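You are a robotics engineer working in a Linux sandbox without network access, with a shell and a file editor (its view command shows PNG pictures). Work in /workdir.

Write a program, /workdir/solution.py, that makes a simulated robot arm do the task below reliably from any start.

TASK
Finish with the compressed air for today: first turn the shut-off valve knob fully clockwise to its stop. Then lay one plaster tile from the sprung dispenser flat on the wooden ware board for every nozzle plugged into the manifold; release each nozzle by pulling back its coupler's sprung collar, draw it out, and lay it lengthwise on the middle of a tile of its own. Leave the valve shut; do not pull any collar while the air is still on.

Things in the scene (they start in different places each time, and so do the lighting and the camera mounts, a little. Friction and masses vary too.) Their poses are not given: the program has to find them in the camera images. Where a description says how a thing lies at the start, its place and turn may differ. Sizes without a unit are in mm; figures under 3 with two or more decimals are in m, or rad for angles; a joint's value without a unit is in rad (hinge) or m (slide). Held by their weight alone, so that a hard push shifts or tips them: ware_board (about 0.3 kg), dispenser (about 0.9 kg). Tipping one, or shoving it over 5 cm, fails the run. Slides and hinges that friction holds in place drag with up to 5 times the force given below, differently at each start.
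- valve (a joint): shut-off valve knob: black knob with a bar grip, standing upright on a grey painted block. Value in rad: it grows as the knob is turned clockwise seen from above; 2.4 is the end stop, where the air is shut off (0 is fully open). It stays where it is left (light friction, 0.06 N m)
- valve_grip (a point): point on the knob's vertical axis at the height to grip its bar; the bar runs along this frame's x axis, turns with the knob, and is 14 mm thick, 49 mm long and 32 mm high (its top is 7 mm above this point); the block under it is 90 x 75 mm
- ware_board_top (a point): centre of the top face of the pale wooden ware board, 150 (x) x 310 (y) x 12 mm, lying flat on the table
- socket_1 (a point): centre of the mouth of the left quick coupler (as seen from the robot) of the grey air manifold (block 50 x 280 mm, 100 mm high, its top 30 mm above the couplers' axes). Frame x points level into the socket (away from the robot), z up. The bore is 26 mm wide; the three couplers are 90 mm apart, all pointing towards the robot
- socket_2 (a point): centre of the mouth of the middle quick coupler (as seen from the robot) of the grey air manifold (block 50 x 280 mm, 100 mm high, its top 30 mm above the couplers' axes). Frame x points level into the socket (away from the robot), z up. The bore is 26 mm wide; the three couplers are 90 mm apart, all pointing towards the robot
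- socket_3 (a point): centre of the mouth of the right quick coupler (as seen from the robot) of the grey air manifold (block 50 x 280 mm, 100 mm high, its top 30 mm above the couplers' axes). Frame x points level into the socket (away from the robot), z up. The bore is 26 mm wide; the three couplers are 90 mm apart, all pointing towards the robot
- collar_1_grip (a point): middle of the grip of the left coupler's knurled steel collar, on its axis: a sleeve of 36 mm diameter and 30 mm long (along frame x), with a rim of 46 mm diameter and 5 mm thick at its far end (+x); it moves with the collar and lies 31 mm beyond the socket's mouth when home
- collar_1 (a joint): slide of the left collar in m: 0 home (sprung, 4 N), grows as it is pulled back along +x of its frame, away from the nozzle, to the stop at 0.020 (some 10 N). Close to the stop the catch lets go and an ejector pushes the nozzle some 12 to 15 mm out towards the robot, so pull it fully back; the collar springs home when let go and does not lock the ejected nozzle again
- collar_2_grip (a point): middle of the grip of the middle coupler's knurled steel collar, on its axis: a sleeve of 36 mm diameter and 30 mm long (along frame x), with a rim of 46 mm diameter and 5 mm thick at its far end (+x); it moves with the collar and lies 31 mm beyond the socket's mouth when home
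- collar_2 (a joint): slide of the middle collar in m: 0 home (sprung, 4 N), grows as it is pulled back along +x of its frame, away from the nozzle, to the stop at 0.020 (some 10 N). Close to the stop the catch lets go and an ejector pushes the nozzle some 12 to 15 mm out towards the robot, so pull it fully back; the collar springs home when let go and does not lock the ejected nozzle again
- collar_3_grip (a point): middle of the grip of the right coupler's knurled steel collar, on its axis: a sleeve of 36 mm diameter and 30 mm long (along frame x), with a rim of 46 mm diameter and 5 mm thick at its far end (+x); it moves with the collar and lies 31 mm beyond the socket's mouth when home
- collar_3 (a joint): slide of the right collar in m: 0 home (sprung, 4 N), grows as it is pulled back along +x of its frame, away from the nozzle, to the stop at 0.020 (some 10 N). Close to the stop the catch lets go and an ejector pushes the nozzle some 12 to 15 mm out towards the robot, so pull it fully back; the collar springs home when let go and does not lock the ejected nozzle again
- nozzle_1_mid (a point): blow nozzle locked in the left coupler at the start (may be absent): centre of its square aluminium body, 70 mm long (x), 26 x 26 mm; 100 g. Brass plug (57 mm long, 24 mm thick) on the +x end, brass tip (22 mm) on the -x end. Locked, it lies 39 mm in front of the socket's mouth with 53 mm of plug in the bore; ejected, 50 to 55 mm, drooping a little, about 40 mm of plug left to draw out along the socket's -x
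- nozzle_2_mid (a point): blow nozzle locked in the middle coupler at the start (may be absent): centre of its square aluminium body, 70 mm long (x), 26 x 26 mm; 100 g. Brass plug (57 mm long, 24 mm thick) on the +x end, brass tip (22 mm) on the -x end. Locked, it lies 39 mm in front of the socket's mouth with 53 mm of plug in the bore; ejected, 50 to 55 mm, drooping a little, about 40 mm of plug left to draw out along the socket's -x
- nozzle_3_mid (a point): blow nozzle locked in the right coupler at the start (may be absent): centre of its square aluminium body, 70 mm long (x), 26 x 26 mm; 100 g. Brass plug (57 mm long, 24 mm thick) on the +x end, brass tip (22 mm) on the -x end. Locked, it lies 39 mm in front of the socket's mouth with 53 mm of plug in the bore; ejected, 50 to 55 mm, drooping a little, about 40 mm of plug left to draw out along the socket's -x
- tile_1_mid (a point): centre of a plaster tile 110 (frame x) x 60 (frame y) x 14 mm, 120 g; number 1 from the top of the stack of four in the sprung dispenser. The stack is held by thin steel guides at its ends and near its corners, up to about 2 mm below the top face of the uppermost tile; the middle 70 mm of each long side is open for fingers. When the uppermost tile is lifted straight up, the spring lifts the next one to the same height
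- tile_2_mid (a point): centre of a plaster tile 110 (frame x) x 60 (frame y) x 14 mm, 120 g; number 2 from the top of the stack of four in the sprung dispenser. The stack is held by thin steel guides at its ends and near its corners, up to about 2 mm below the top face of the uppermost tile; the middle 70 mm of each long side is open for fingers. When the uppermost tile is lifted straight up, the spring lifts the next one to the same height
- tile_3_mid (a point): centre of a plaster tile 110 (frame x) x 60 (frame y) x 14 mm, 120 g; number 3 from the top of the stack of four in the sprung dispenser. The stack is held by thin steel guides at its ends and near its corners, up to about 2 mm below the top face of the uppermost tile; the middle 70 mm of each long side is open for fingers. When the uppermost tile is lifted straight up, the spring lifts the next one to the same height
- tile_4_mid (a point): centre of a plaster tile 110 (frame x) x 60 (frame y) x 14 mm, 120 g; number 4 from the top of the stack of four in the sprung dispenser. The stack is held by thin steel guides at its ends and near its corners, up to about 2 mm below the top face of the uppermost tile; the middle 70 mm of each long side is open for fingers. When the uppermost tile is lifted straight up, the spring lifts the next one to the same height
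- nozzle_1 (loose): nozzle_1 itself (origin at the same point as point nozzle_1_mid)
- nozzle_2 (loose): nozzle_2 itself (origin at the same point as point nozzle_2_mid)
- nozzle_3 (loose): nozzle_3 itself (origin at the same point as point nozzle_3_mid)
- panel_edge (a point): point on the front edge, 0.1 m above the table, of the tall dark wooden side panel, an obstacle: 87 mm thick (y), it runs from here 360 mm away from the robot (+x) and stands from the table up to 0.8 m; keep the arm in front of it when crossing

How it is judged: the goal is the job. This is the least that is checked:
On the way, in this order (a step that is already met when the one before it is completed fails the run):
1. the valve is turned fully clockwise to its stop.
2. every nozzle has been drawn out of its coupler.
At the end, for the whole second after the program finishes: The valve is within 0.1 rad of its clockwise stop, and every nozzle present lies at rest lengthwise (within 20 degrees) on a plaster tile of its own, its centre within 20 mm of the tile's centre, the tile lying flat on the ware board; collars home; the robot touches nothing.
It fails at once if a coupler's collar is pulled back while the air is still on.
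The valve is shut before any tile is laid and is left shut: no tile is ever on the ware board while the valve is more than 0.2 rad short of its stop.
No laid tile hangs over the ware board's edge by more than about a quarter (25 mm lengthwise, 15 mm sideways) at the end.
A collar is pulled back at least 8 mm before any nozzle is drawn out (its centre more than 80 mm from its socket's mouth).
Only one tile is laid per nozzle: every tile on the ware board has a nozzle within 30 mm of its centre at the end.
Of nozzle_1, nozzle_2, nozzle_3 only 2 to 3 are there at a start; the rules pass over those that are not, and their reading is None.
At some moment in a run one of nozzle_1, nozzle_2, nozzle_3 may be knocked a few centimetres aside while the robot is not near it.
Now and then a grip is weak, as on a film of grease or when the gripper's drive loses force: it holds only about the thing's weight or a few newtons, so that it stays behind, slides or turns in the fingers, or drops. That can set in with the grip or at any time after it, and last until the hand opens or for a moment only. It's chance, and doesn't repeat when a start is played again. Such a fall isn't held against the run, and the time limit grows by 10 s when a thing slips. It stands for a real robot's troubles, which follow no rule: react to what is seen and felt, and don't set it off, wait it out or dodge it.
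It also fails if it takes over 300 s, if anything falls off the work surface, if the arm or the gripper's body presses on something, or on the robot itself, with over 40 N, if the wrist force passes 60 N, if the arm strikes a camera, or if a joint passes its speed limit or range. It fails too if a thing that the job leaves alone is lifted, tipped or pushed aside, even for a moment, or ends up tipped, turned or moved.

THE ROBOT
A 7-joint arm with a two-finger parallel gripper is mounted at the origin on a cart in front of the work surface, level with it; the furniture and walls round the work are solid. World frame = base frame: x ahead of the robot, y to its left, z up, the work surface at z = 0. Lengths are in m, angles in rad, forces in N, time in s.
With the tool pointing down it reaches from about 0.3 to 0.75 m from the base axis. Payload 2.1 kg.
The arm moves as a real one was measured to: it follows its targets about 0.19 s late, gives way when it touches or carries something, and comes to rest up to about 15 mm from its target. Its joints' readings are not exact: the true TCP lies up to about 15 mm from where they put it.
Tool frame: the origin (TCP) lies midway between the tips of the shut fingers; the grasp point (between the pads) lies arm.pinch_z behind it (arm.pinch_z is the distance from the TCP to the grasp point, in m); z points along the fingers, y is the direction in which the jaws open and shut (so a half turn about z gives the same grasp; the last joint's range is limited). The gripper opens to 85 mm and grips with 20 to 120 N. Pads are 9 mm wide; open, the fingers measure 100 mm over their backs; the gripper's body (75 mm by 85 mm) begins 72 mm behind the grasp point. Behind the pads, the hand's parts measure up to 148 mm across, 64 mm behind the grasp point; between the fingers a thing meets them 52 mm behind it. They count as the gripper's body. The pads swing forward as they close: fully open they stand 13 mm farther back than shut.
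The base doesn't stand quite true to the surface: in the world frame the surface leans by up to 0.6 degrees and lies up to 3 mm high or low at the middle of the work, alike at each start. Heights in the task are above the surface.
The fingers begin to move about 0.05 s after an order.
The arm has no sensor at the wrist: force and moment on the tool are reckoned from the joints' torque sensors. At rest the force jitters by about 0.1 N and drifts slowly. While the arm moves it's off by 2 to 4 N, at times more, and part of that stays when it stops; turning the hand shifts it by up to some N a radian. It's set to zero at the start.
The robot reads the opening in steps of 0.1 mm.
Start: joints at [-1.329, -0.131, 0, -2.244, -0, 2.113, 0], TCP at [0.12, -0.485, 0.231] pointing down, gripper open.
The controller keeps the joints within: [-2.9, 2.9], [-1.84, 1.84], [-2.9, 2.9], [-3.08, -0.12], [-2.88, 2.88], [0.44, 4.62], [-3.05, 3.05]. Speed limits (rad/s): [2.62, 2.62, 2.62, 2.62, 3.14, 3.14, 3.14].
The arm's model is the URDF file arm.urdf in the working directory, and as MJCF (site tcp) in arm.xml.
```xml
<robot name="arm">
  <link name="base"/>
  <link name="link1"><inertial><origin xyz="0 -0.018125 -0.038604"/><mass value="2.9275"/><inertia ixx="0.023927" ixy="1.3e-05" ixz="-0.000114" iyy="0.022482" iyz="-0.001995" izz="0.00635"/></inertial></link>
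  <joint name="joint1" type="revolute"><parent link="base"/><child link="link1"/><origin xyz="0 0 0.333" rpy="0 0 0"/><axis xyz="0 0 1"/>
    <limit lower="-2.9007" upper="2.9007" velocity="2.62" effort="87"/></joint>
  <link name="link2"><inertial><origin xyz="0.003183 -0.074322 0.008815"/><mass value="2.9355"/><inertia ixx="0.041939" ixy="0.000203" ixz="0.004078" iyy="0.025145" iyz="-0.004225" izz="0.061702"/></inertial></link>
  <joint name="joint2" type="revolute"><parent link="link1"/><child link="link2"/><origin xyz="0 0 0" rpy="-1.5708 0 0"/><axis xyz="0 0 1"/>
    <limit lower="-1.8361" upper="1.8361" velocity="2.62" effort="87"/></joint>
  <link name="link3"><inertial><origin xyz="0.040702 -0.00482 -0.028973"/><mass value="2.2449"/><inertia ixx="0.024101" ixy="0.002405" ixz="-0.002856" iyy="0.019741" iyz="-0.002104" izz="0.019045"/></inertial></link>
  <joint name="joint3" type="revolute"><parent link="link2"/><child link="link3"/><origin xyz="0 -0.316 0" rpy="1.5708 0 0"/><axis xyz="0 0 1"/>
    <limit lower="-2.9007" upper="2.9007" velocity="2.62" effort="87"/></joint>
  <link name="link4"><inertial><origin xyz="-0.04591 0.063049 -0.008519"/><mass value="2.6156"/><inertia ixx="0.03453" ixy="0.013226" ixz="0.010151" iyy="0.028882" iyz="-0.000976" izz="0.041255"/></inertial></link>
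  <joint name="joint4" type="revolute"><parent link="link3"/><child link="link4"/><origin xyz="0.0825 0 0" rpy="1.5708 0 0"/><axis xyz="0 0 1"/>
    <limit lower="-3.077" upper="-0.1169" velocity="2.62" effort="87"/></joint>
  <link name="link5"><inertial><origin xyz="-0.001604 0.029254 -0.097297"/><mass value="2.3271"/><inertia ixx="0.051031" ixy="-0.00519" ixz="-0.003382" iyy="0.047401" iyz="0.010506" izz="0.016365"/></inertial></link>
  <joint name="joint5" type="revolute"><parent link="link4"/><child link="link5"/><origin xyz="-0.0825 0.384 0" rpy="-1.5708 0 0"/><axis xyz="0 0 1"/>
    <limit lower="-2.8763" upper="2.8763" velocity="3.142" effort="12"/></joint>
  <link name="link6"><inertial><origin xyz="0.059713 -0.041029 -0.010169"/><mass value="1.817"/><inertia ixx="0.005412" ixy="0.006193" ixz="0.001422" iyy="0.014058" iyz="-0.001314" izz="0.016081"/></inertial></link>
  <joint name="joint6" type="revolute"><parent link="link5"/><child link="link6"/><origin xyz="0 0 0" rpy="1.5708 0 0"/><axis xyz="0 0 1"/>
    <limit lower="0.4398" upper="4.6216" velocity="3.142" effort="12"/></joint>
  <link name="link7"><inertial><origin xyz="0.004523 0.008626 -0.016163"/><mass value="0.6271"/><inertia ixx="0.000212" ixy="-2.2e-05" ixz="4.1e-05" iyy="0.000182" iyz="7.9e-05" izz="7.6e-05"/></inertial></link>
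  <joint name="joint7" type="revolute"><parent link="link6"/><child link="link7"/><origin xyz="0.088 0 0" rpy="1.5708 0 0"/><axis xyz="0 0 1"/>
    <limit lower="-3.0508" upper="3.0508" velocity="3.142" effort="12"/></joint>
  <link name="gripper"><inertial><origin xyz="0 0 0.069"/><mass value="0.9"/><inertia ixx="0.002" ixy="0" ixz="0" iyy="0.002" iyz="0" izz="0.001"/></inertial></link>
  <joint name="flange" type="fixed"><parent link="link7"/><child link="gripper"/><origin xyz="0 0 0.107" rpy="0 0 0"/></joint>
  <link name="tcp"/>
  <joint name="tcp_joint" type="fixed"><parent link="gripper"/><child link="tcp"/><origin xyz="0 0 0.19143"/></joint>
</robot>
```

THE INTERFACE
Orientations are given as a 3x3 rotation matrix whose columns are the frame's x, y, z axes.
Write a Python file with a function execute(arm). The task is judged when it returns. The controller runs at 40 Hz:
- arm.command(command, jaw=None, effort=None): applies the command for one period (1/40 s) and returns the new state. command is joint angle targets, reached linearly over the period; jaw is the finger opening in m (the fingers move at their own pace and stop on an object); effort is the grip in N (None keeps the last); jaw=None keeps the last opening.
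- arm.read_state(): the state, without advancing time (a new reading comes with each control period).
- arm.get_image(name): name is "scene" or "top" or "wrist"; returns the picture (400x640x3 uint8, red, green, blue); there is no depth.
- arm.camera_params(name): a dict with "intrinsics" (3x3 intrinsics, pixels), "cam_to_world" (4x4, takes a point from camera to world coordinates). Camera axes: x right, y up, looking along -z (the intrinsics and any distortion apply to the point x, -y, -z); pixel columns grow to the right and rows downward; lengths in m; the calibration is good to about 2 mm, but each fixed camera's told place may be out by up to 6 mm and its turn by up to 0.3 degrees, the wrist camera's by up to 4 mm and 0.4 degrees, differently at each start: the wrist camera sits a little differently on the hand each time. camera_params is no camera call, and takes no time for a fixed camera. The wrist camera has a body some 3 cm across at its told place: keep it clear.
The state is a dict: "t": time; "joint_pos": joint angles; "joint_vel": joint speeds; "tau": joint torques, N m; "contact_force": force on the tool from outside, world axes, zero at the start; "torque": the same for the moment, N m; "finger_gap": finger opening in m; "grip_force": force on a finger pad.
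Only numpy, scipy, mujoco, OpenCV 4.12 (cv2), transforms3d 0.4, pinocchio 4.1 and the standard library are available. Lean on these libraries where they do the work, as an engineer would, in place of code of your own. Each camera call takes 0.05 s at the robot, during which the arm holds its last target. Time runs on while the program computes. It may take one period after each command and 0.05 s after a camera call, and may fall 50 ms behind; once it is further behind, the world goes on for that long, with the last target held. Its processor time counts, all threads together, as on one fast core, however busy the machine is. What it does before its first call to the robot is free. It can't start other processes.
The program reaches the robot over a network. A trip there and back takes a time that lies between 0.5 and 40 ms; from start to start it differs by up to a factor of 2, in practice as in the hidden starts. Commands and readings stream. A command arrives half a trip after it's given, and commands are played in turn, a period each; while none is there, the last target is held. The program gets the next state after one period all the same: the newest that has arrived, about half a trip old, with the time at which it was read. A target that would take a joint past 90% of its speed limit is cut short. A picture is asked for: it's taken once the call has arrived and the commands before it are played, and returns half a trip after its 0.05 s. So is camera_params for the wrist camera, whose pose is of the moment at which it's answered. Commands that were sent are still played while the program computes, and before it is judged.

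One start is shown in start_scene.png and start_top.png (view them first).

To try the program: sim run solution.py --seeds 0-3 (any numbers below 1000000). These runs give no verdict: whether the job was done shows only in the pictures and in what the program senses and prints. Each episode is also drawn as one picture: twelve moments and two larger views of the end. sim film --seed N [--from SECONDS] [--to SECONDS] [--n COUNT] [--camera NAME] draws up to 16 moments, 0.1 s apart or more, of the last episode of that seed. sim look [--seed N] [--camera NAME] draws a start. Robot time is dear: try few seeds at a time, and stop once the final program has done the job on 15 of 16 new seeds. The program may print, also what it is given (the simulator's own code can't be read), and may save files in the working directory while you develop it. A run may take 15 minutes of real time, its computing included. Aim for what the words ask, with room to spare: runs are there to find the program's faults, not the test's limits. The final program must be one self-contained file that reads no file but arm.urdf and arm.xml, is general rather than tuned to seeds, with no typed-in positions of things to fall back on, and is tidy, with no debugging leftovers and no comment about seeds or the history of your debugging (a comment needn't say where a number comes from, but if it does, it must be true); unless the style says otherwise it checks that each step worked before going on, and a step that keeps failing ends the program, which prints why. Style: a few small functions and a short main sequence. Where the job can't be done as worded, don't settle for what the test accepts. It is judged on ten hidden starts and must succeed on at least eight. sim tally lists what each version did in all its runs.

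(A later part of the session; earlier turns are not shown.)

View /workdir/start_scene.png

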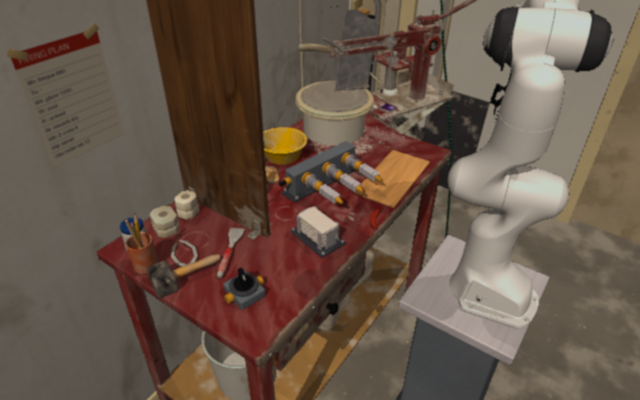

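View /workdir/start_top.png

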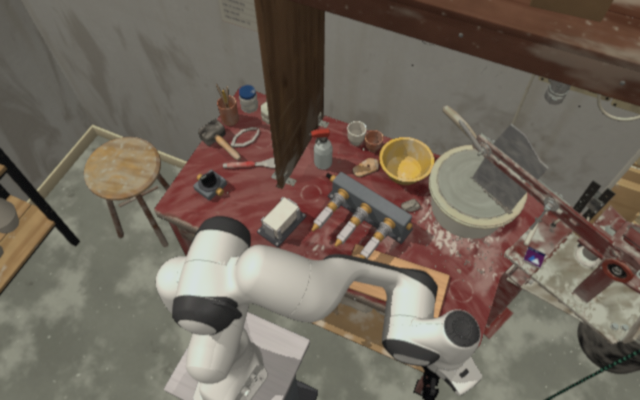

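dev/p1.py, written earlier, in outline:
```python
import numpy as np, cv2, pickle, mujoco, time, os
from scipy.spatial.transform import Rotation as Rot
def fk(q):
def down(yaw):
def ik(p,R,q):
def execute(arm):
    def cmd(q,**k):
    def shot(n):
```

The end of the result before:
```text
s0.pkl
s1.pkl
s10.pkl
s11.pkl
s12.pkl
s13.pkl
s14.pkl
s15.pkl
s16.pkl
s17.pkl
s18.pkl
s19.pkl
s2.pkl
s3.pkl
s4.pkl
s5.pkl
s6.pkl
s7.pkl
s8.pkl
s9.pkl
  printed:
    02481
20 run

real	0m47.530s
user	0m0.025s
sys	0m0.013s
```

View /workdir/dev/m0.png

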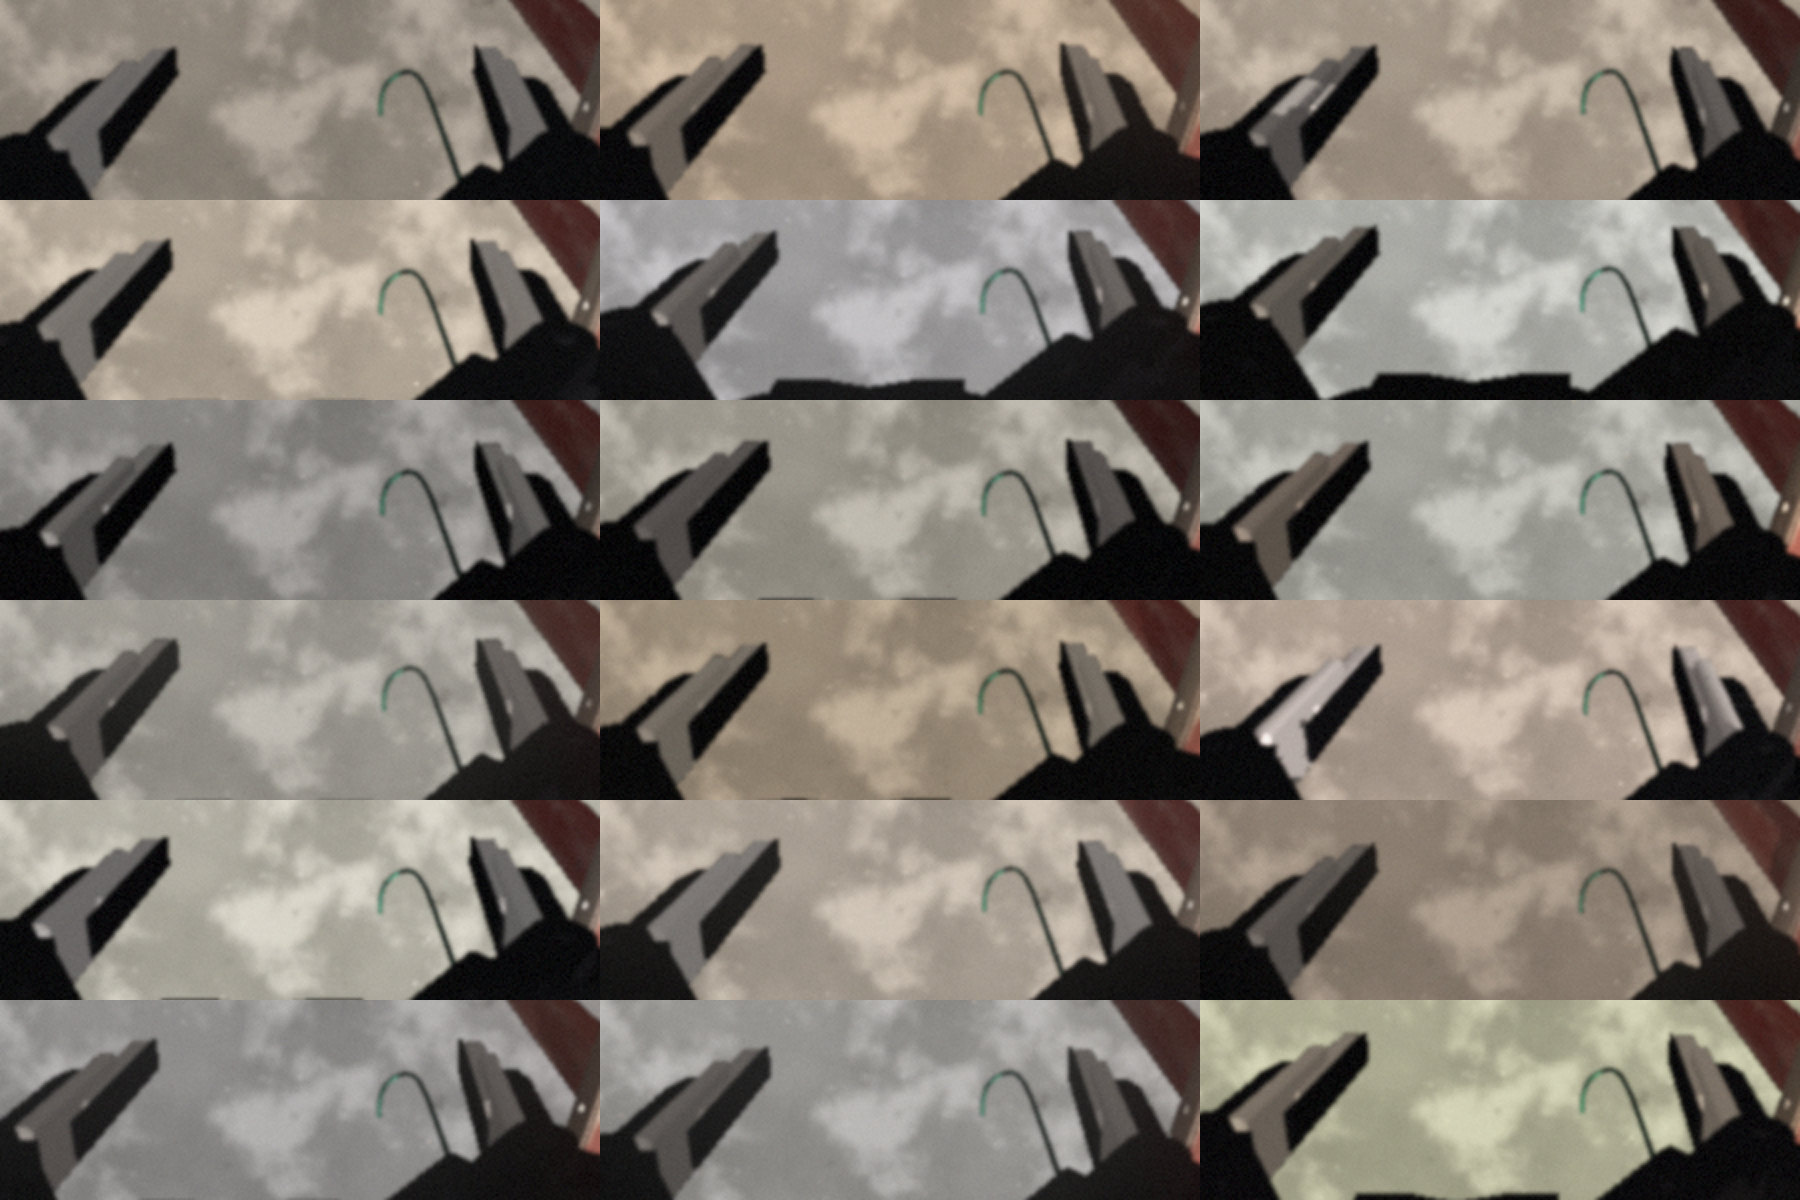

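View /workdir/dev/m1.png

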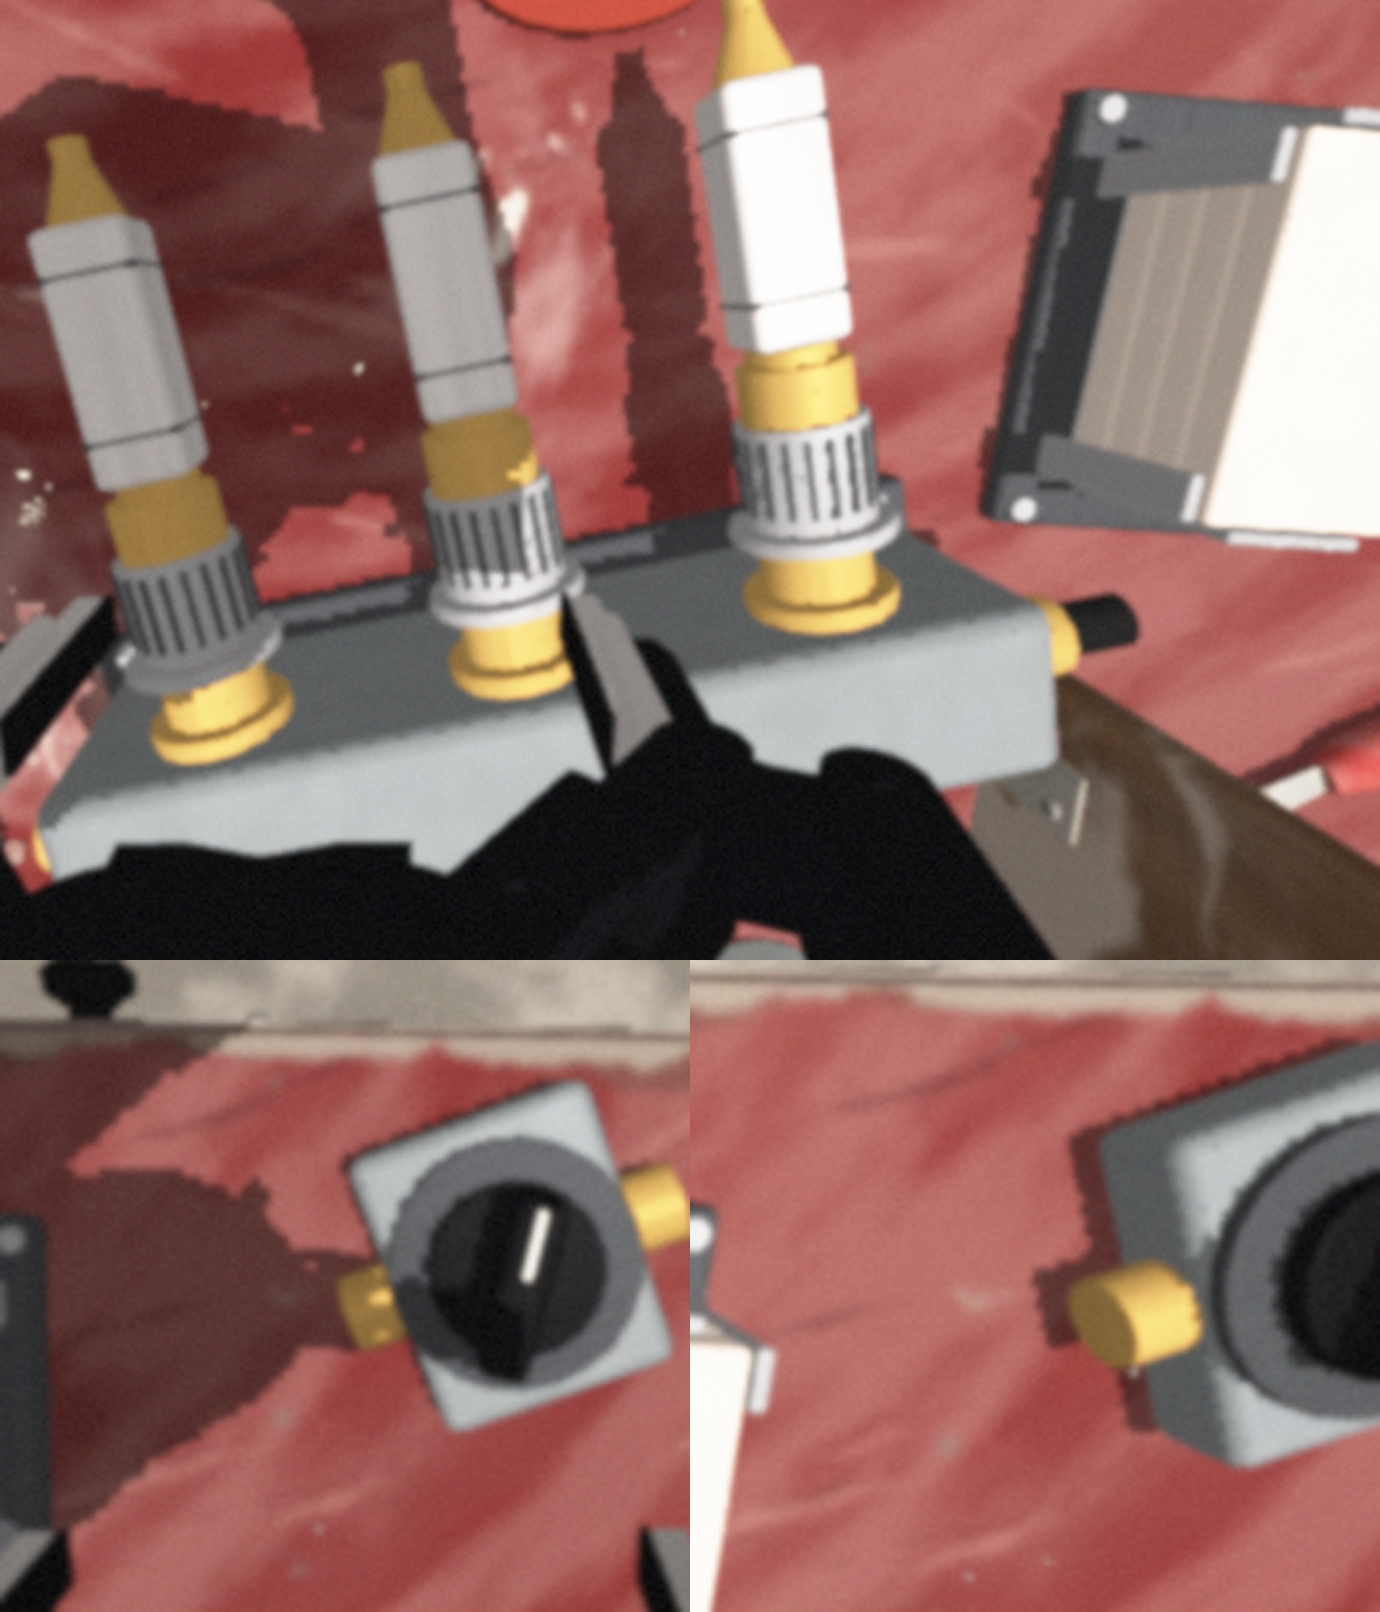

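```bash
cd /workdir; cat > dev/geo.py <<'E'
import sys; sys.path.insert(0,'dev')
from p1 import *
np.set_printoptions(precision=3, suppress=True,linewidth=160)
def proj(cp,P):
    K,T=cp['intrinsics'],cp['cam_to_world']
    c=(P-T[:3,3])@T[:3,:3]*[1,-1,-1]; uv=c@K.T; return uv[...,:2]/uv[...,2:]
def ortho(im,cp,z,x0,x1,y0,y1,res=.0005):
    Y,X=np.meshgrid(np.arange(y1,y0,-res),np.arange(x1,x0,-res)); uv=proj(cp,np.stack([X,Y,0*X+z],-1)).astype(np.float32)
    return cv2.remap(im,uv[...,0],uv[...,1],cv2.INTER_CUBIC)
def ray(cp,uv):
    K,T=cp['intrinsics'],cp['cam_to_world']; d=T[:3,:3]@(np.linalg.inv(K)@np.r_[uv,1]*[1,-1,-1]); return T[:3,3],d/np.linalg.norm(d)
def tri(obs):
    A=0;b=0
    for cp,uv in obs:
        o,d=ray(cp,uv); N=np.eye(3)-np.outer(d,d);A=A+N;b=b+N@o
    return np.linalg.solve(A,b)
E
cat > dev/a4.py <<'E'
from geo import *
rows=[]
for k in (0,1):
    log,shots=pickle.load(open(f'dev/p1_{k}.pkl','rb'))
    W=[s for s in shots if s[0]=='wrist'][:9]
    for i in (2,4,7):
        im=W[i][1].astype(np.float32)+8
        a=np.log(im[...,0]/im[...,1]);b=np.log(im[...,1]/im[...,2])
        rows.append(np.hstack([W[i][1][...,::-1]]+[cv2.applyColorMap((np.clip(x,0,1)*255).astype(np.uint8),cv2.COLORMAP_TURBO) for x in (a,b)]))
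cv2.imwrite('dev/m0.png',np.vstack(rows[:2]+rows[3:]))
for s in range(20):
    sh=pickle.load(open(f'dev/start/s{s}.pkl','rb'))
    im=sh[2][1].astype(np.float32)+8
    a=np.log(im[...,0]/im[...,1]);b=np.log(im[...,1]/im[...,2])
    o=[np.median(a[100:220,:330]),np.median(b[100:220,:330])]
    m=(b-o[1]>.17)&(im[...,0]>150);m[:,:480]=0
    o+=[np.median(a[m])-o[0],np.median(b[m])-o[1],np.median(im[...,0][m])]
    for j in (0,1):
        im=sh[j][1].astype(np.float32)+8
        a=np.log(im[...,0]/im[...,1]);b=np.log(im[...,1]/im[...,2]);o+=[np.median(a),np.median(b),np.median(im)]
    print(s,np.array(o))
E
python dev/a4.py
```

View /workdir/dev/m0.png

```text
0 [  0.058   0.081   0.183   0.211 232.      0.064   0.085 116.      0.035   0.071 115.   ]
1 [  0.104   0.134   0.062   0.232 255.      0.089   0.146 116.      0.053   0.105 109.   ]
2 [  0.076   0.097   0.083   0.235 251.      0.078   0.087 103.      0.044   0.082 111.   ]
3 [  0.064   0.093   0.03    0.191 258.      0.058   0.078 108.      0.038   0.056 110.   ]
4 [  0.01   -0.006   0.062   0.283 257.      0.067   0.094 108.      0.018   0.056 112.   ]
5 [ -0.005   0.031   0.044   0.22  260.      0.075   0.102 108.      0.037   0.071 101.   ]
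6 [  0.018   0.022   0.089   0.277 245.      0.06    0.051 119.      0.02    0.031  98.   ]
7 [  0.027   0.065   0.103   0.259 254.      0.055   0.095 108.      0.015   0.062  91.   ]
8 [  0.006   0.043   0.054   0.262 258.      0.099   0.143 116.      0.048   0.091 113.   ]
9 [  0.018   0.049   0.148   0.266 254.      0.054   0.074 113.      0.02    0.065 104.   ]
10 [  0.093   0.136   0.133   0.237 242.      0.094   0.127 126.      0.054   0.081 122.   ]
11 [  0.085   0.082   0.051   0.216 257.      0.083   0.085  93.      0.041   0.065 110.   ]
12 [  0.017   0.066   0.091   0.207 256.      0.053   0.074  92.      0.01    0.063 103.   ]
13 [  0.057   0.076   0.073   0.243 254.      0.06    0.071 109.      0.026   0.067 112.   ]
14 [  0.092   0.106   0.152   0.245 222.      0.069   0.098 120.      0.051   0.076 119.   ]
15 [  0.014   0.006   0.091   0.294 250.      0.056   0.067 105.      0.021   0.058 109.   ]
16 [  0.013   0.018   0.123   0.32  252.      0.066   0.093 102.      0.011   0.058 105.   ]
17 [  0.005   0.154   0.133   0.207 257.      0.119   0.14  119.      0.051   0.113  97.   ]
18 [  0.091   0.126   0.115   0.243 235.      0.102   0.107 119.      0.043   0.087 106.   ]
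19 [  0.04    0.095   0.102   0.212 255.      0.069   0.106 103.      0.035   0.074 107.   ]
```

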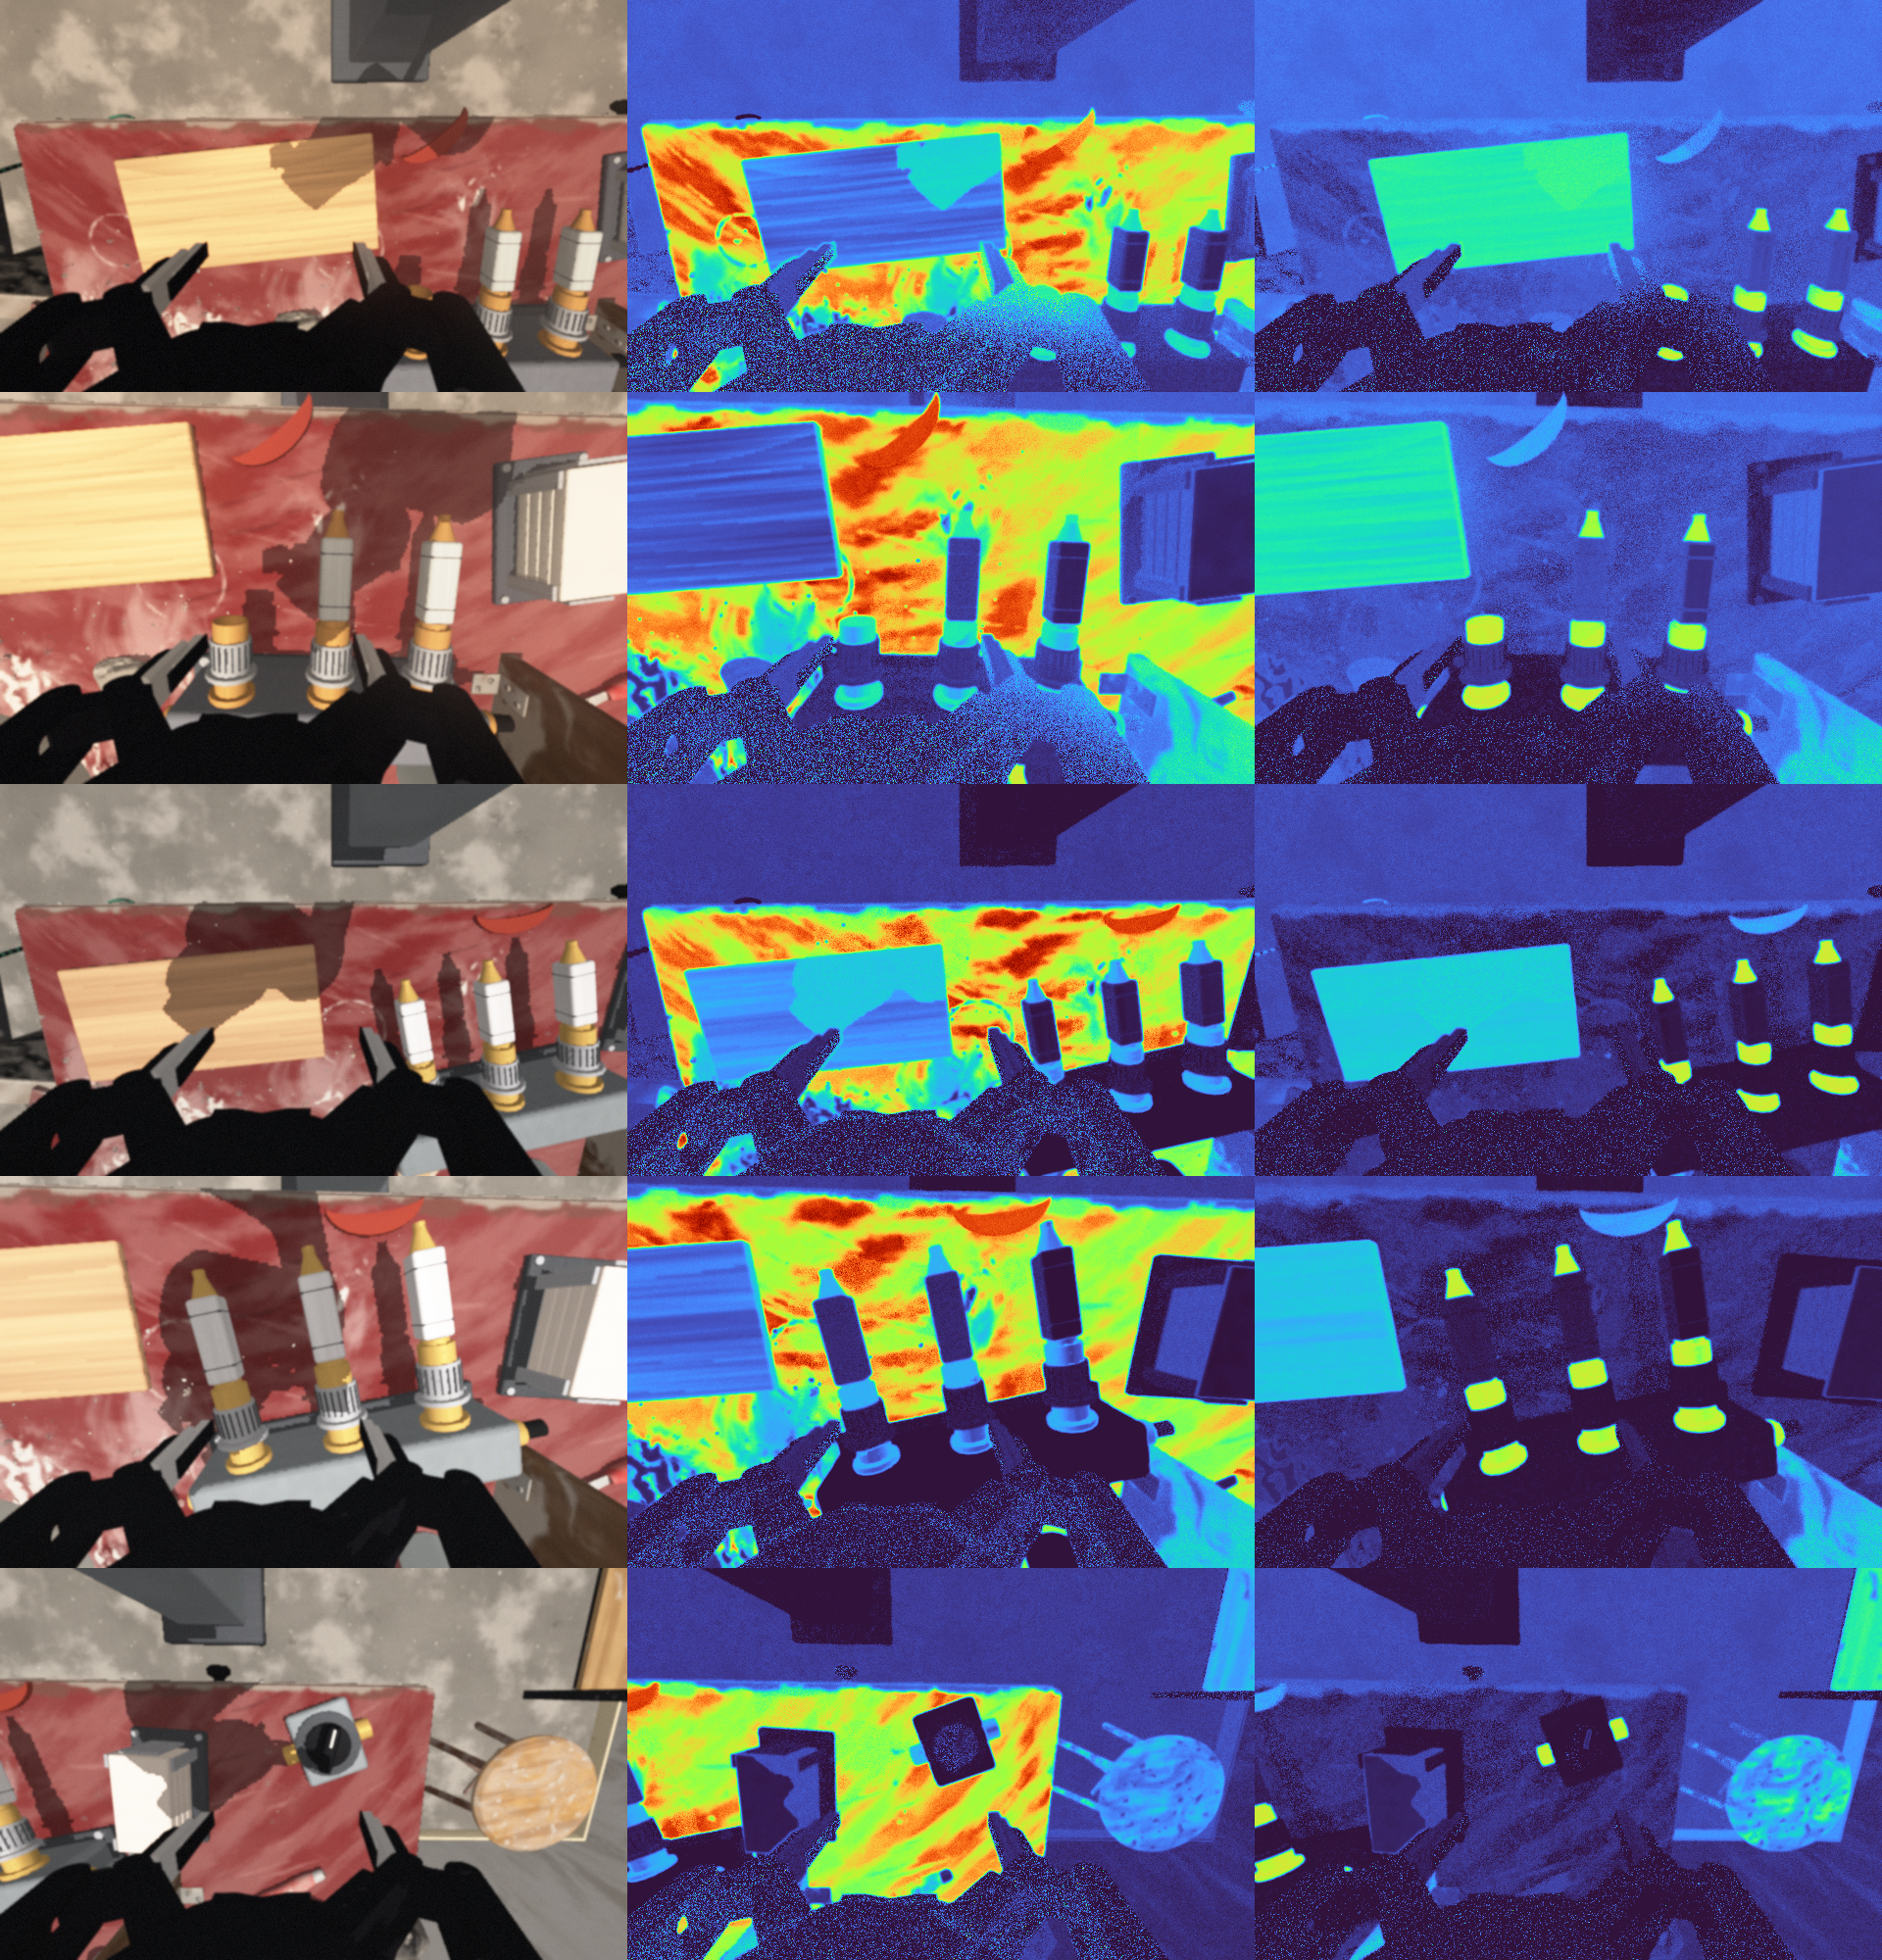

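```bash
cd /workdir; cat > dev/a5.py <<'E'
from geo import *
log,shots=pickle.load(open(f'dev/p1_1.pkl','rb'))
W=[s for s in shots if s[0]=='wrist'][:9]
def grid(o,x1,y1,res):
    o=o[...,::-1].copy()
    for i in range(0,o.shape[0],int(.02/res)): cv2.line(o,(0,i),(12,i),(0,255,0)); cv2.putText(o,f'{(x1-i*res)*1000:.0f}',(14,i+4),0,.35,(0,255,0))
    for i in range(0,o.shape[1],int(.02/res)): cv2.line(o,(i,0),(i,12),(0,255,0)); cv2.putText(o,f'{(y1-i*res)*1000:.0f}',(i-8,24),0,.35,(0,255,0))
    return o
a=[grid(ortho(W[i][1],W[i][2],.07,.33,.66,-.17,.13),.66,.13,.0005) for i in (3,4)]
b=[grid(ortho(W[i][1],W[i][2],.07,.33,.66,.1,.4),.66,.4,.0005) for i in (5,)]
c=[grid(ortho(W[i][1],W[i][2],z,.3,.46,.3,.45,.00025),.46,.45,.00025) for i,z in ((7,.03),(8,.03),(5,.03))]
cv2.imwrite('dev/m0.png',np.vstack([np.hstack(a+b)[:,:1800],np.hstack(c)[:,:1800]]))
# white stripe centroid and brass stubs triangulated
for k in (0,1):
  log,shots=pickle.load(open(f'dev/p1_{k}.pkl','rb'))
  W=[s for s in shots if s[0]=='wrist'][:9]
  obs=[]
  for i in (5,6,7,8):
    im=W[i][1]; g=im.min(2)
    n,l,st,ce=cv2.connectedComponentsWithStats((g>150).astype(np.uint8))
    best=[]
    for j in range(1,n):
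        if 15<st[j,4]<200:
            m=(l==j).astype(np.uint8); ring=cv2.dilate(m,np.ones((9,9)))-cv2.dilate(m,np.ones((5,5)))
            best.append((np.median(im.max(2)[ring>0]),j))
    j=min(best)[1]; obs.append((W[i][2],ce[j]))
  print(tri(obs),[proj(c,tri(obs))-u for c,u in obs])
E
cd /workdir; PYTHONPATH=dev python dev/a5.py
```

View /workdir/dev/m0.png

```text
Traceback (most recent call last):
  File "/workdir/dev/a5.py", line 1, in <module>
    from geo import *
  File "/workdir/dev/geo.py", line 2, in <module>
    from p1 import *
  File "/workdir/dev/p1.py", line 1, in <module>
    import numpy as np, cv2, pickle, mujoco, time, os
ModuleNotFoundError: No module named 'cv2'
```

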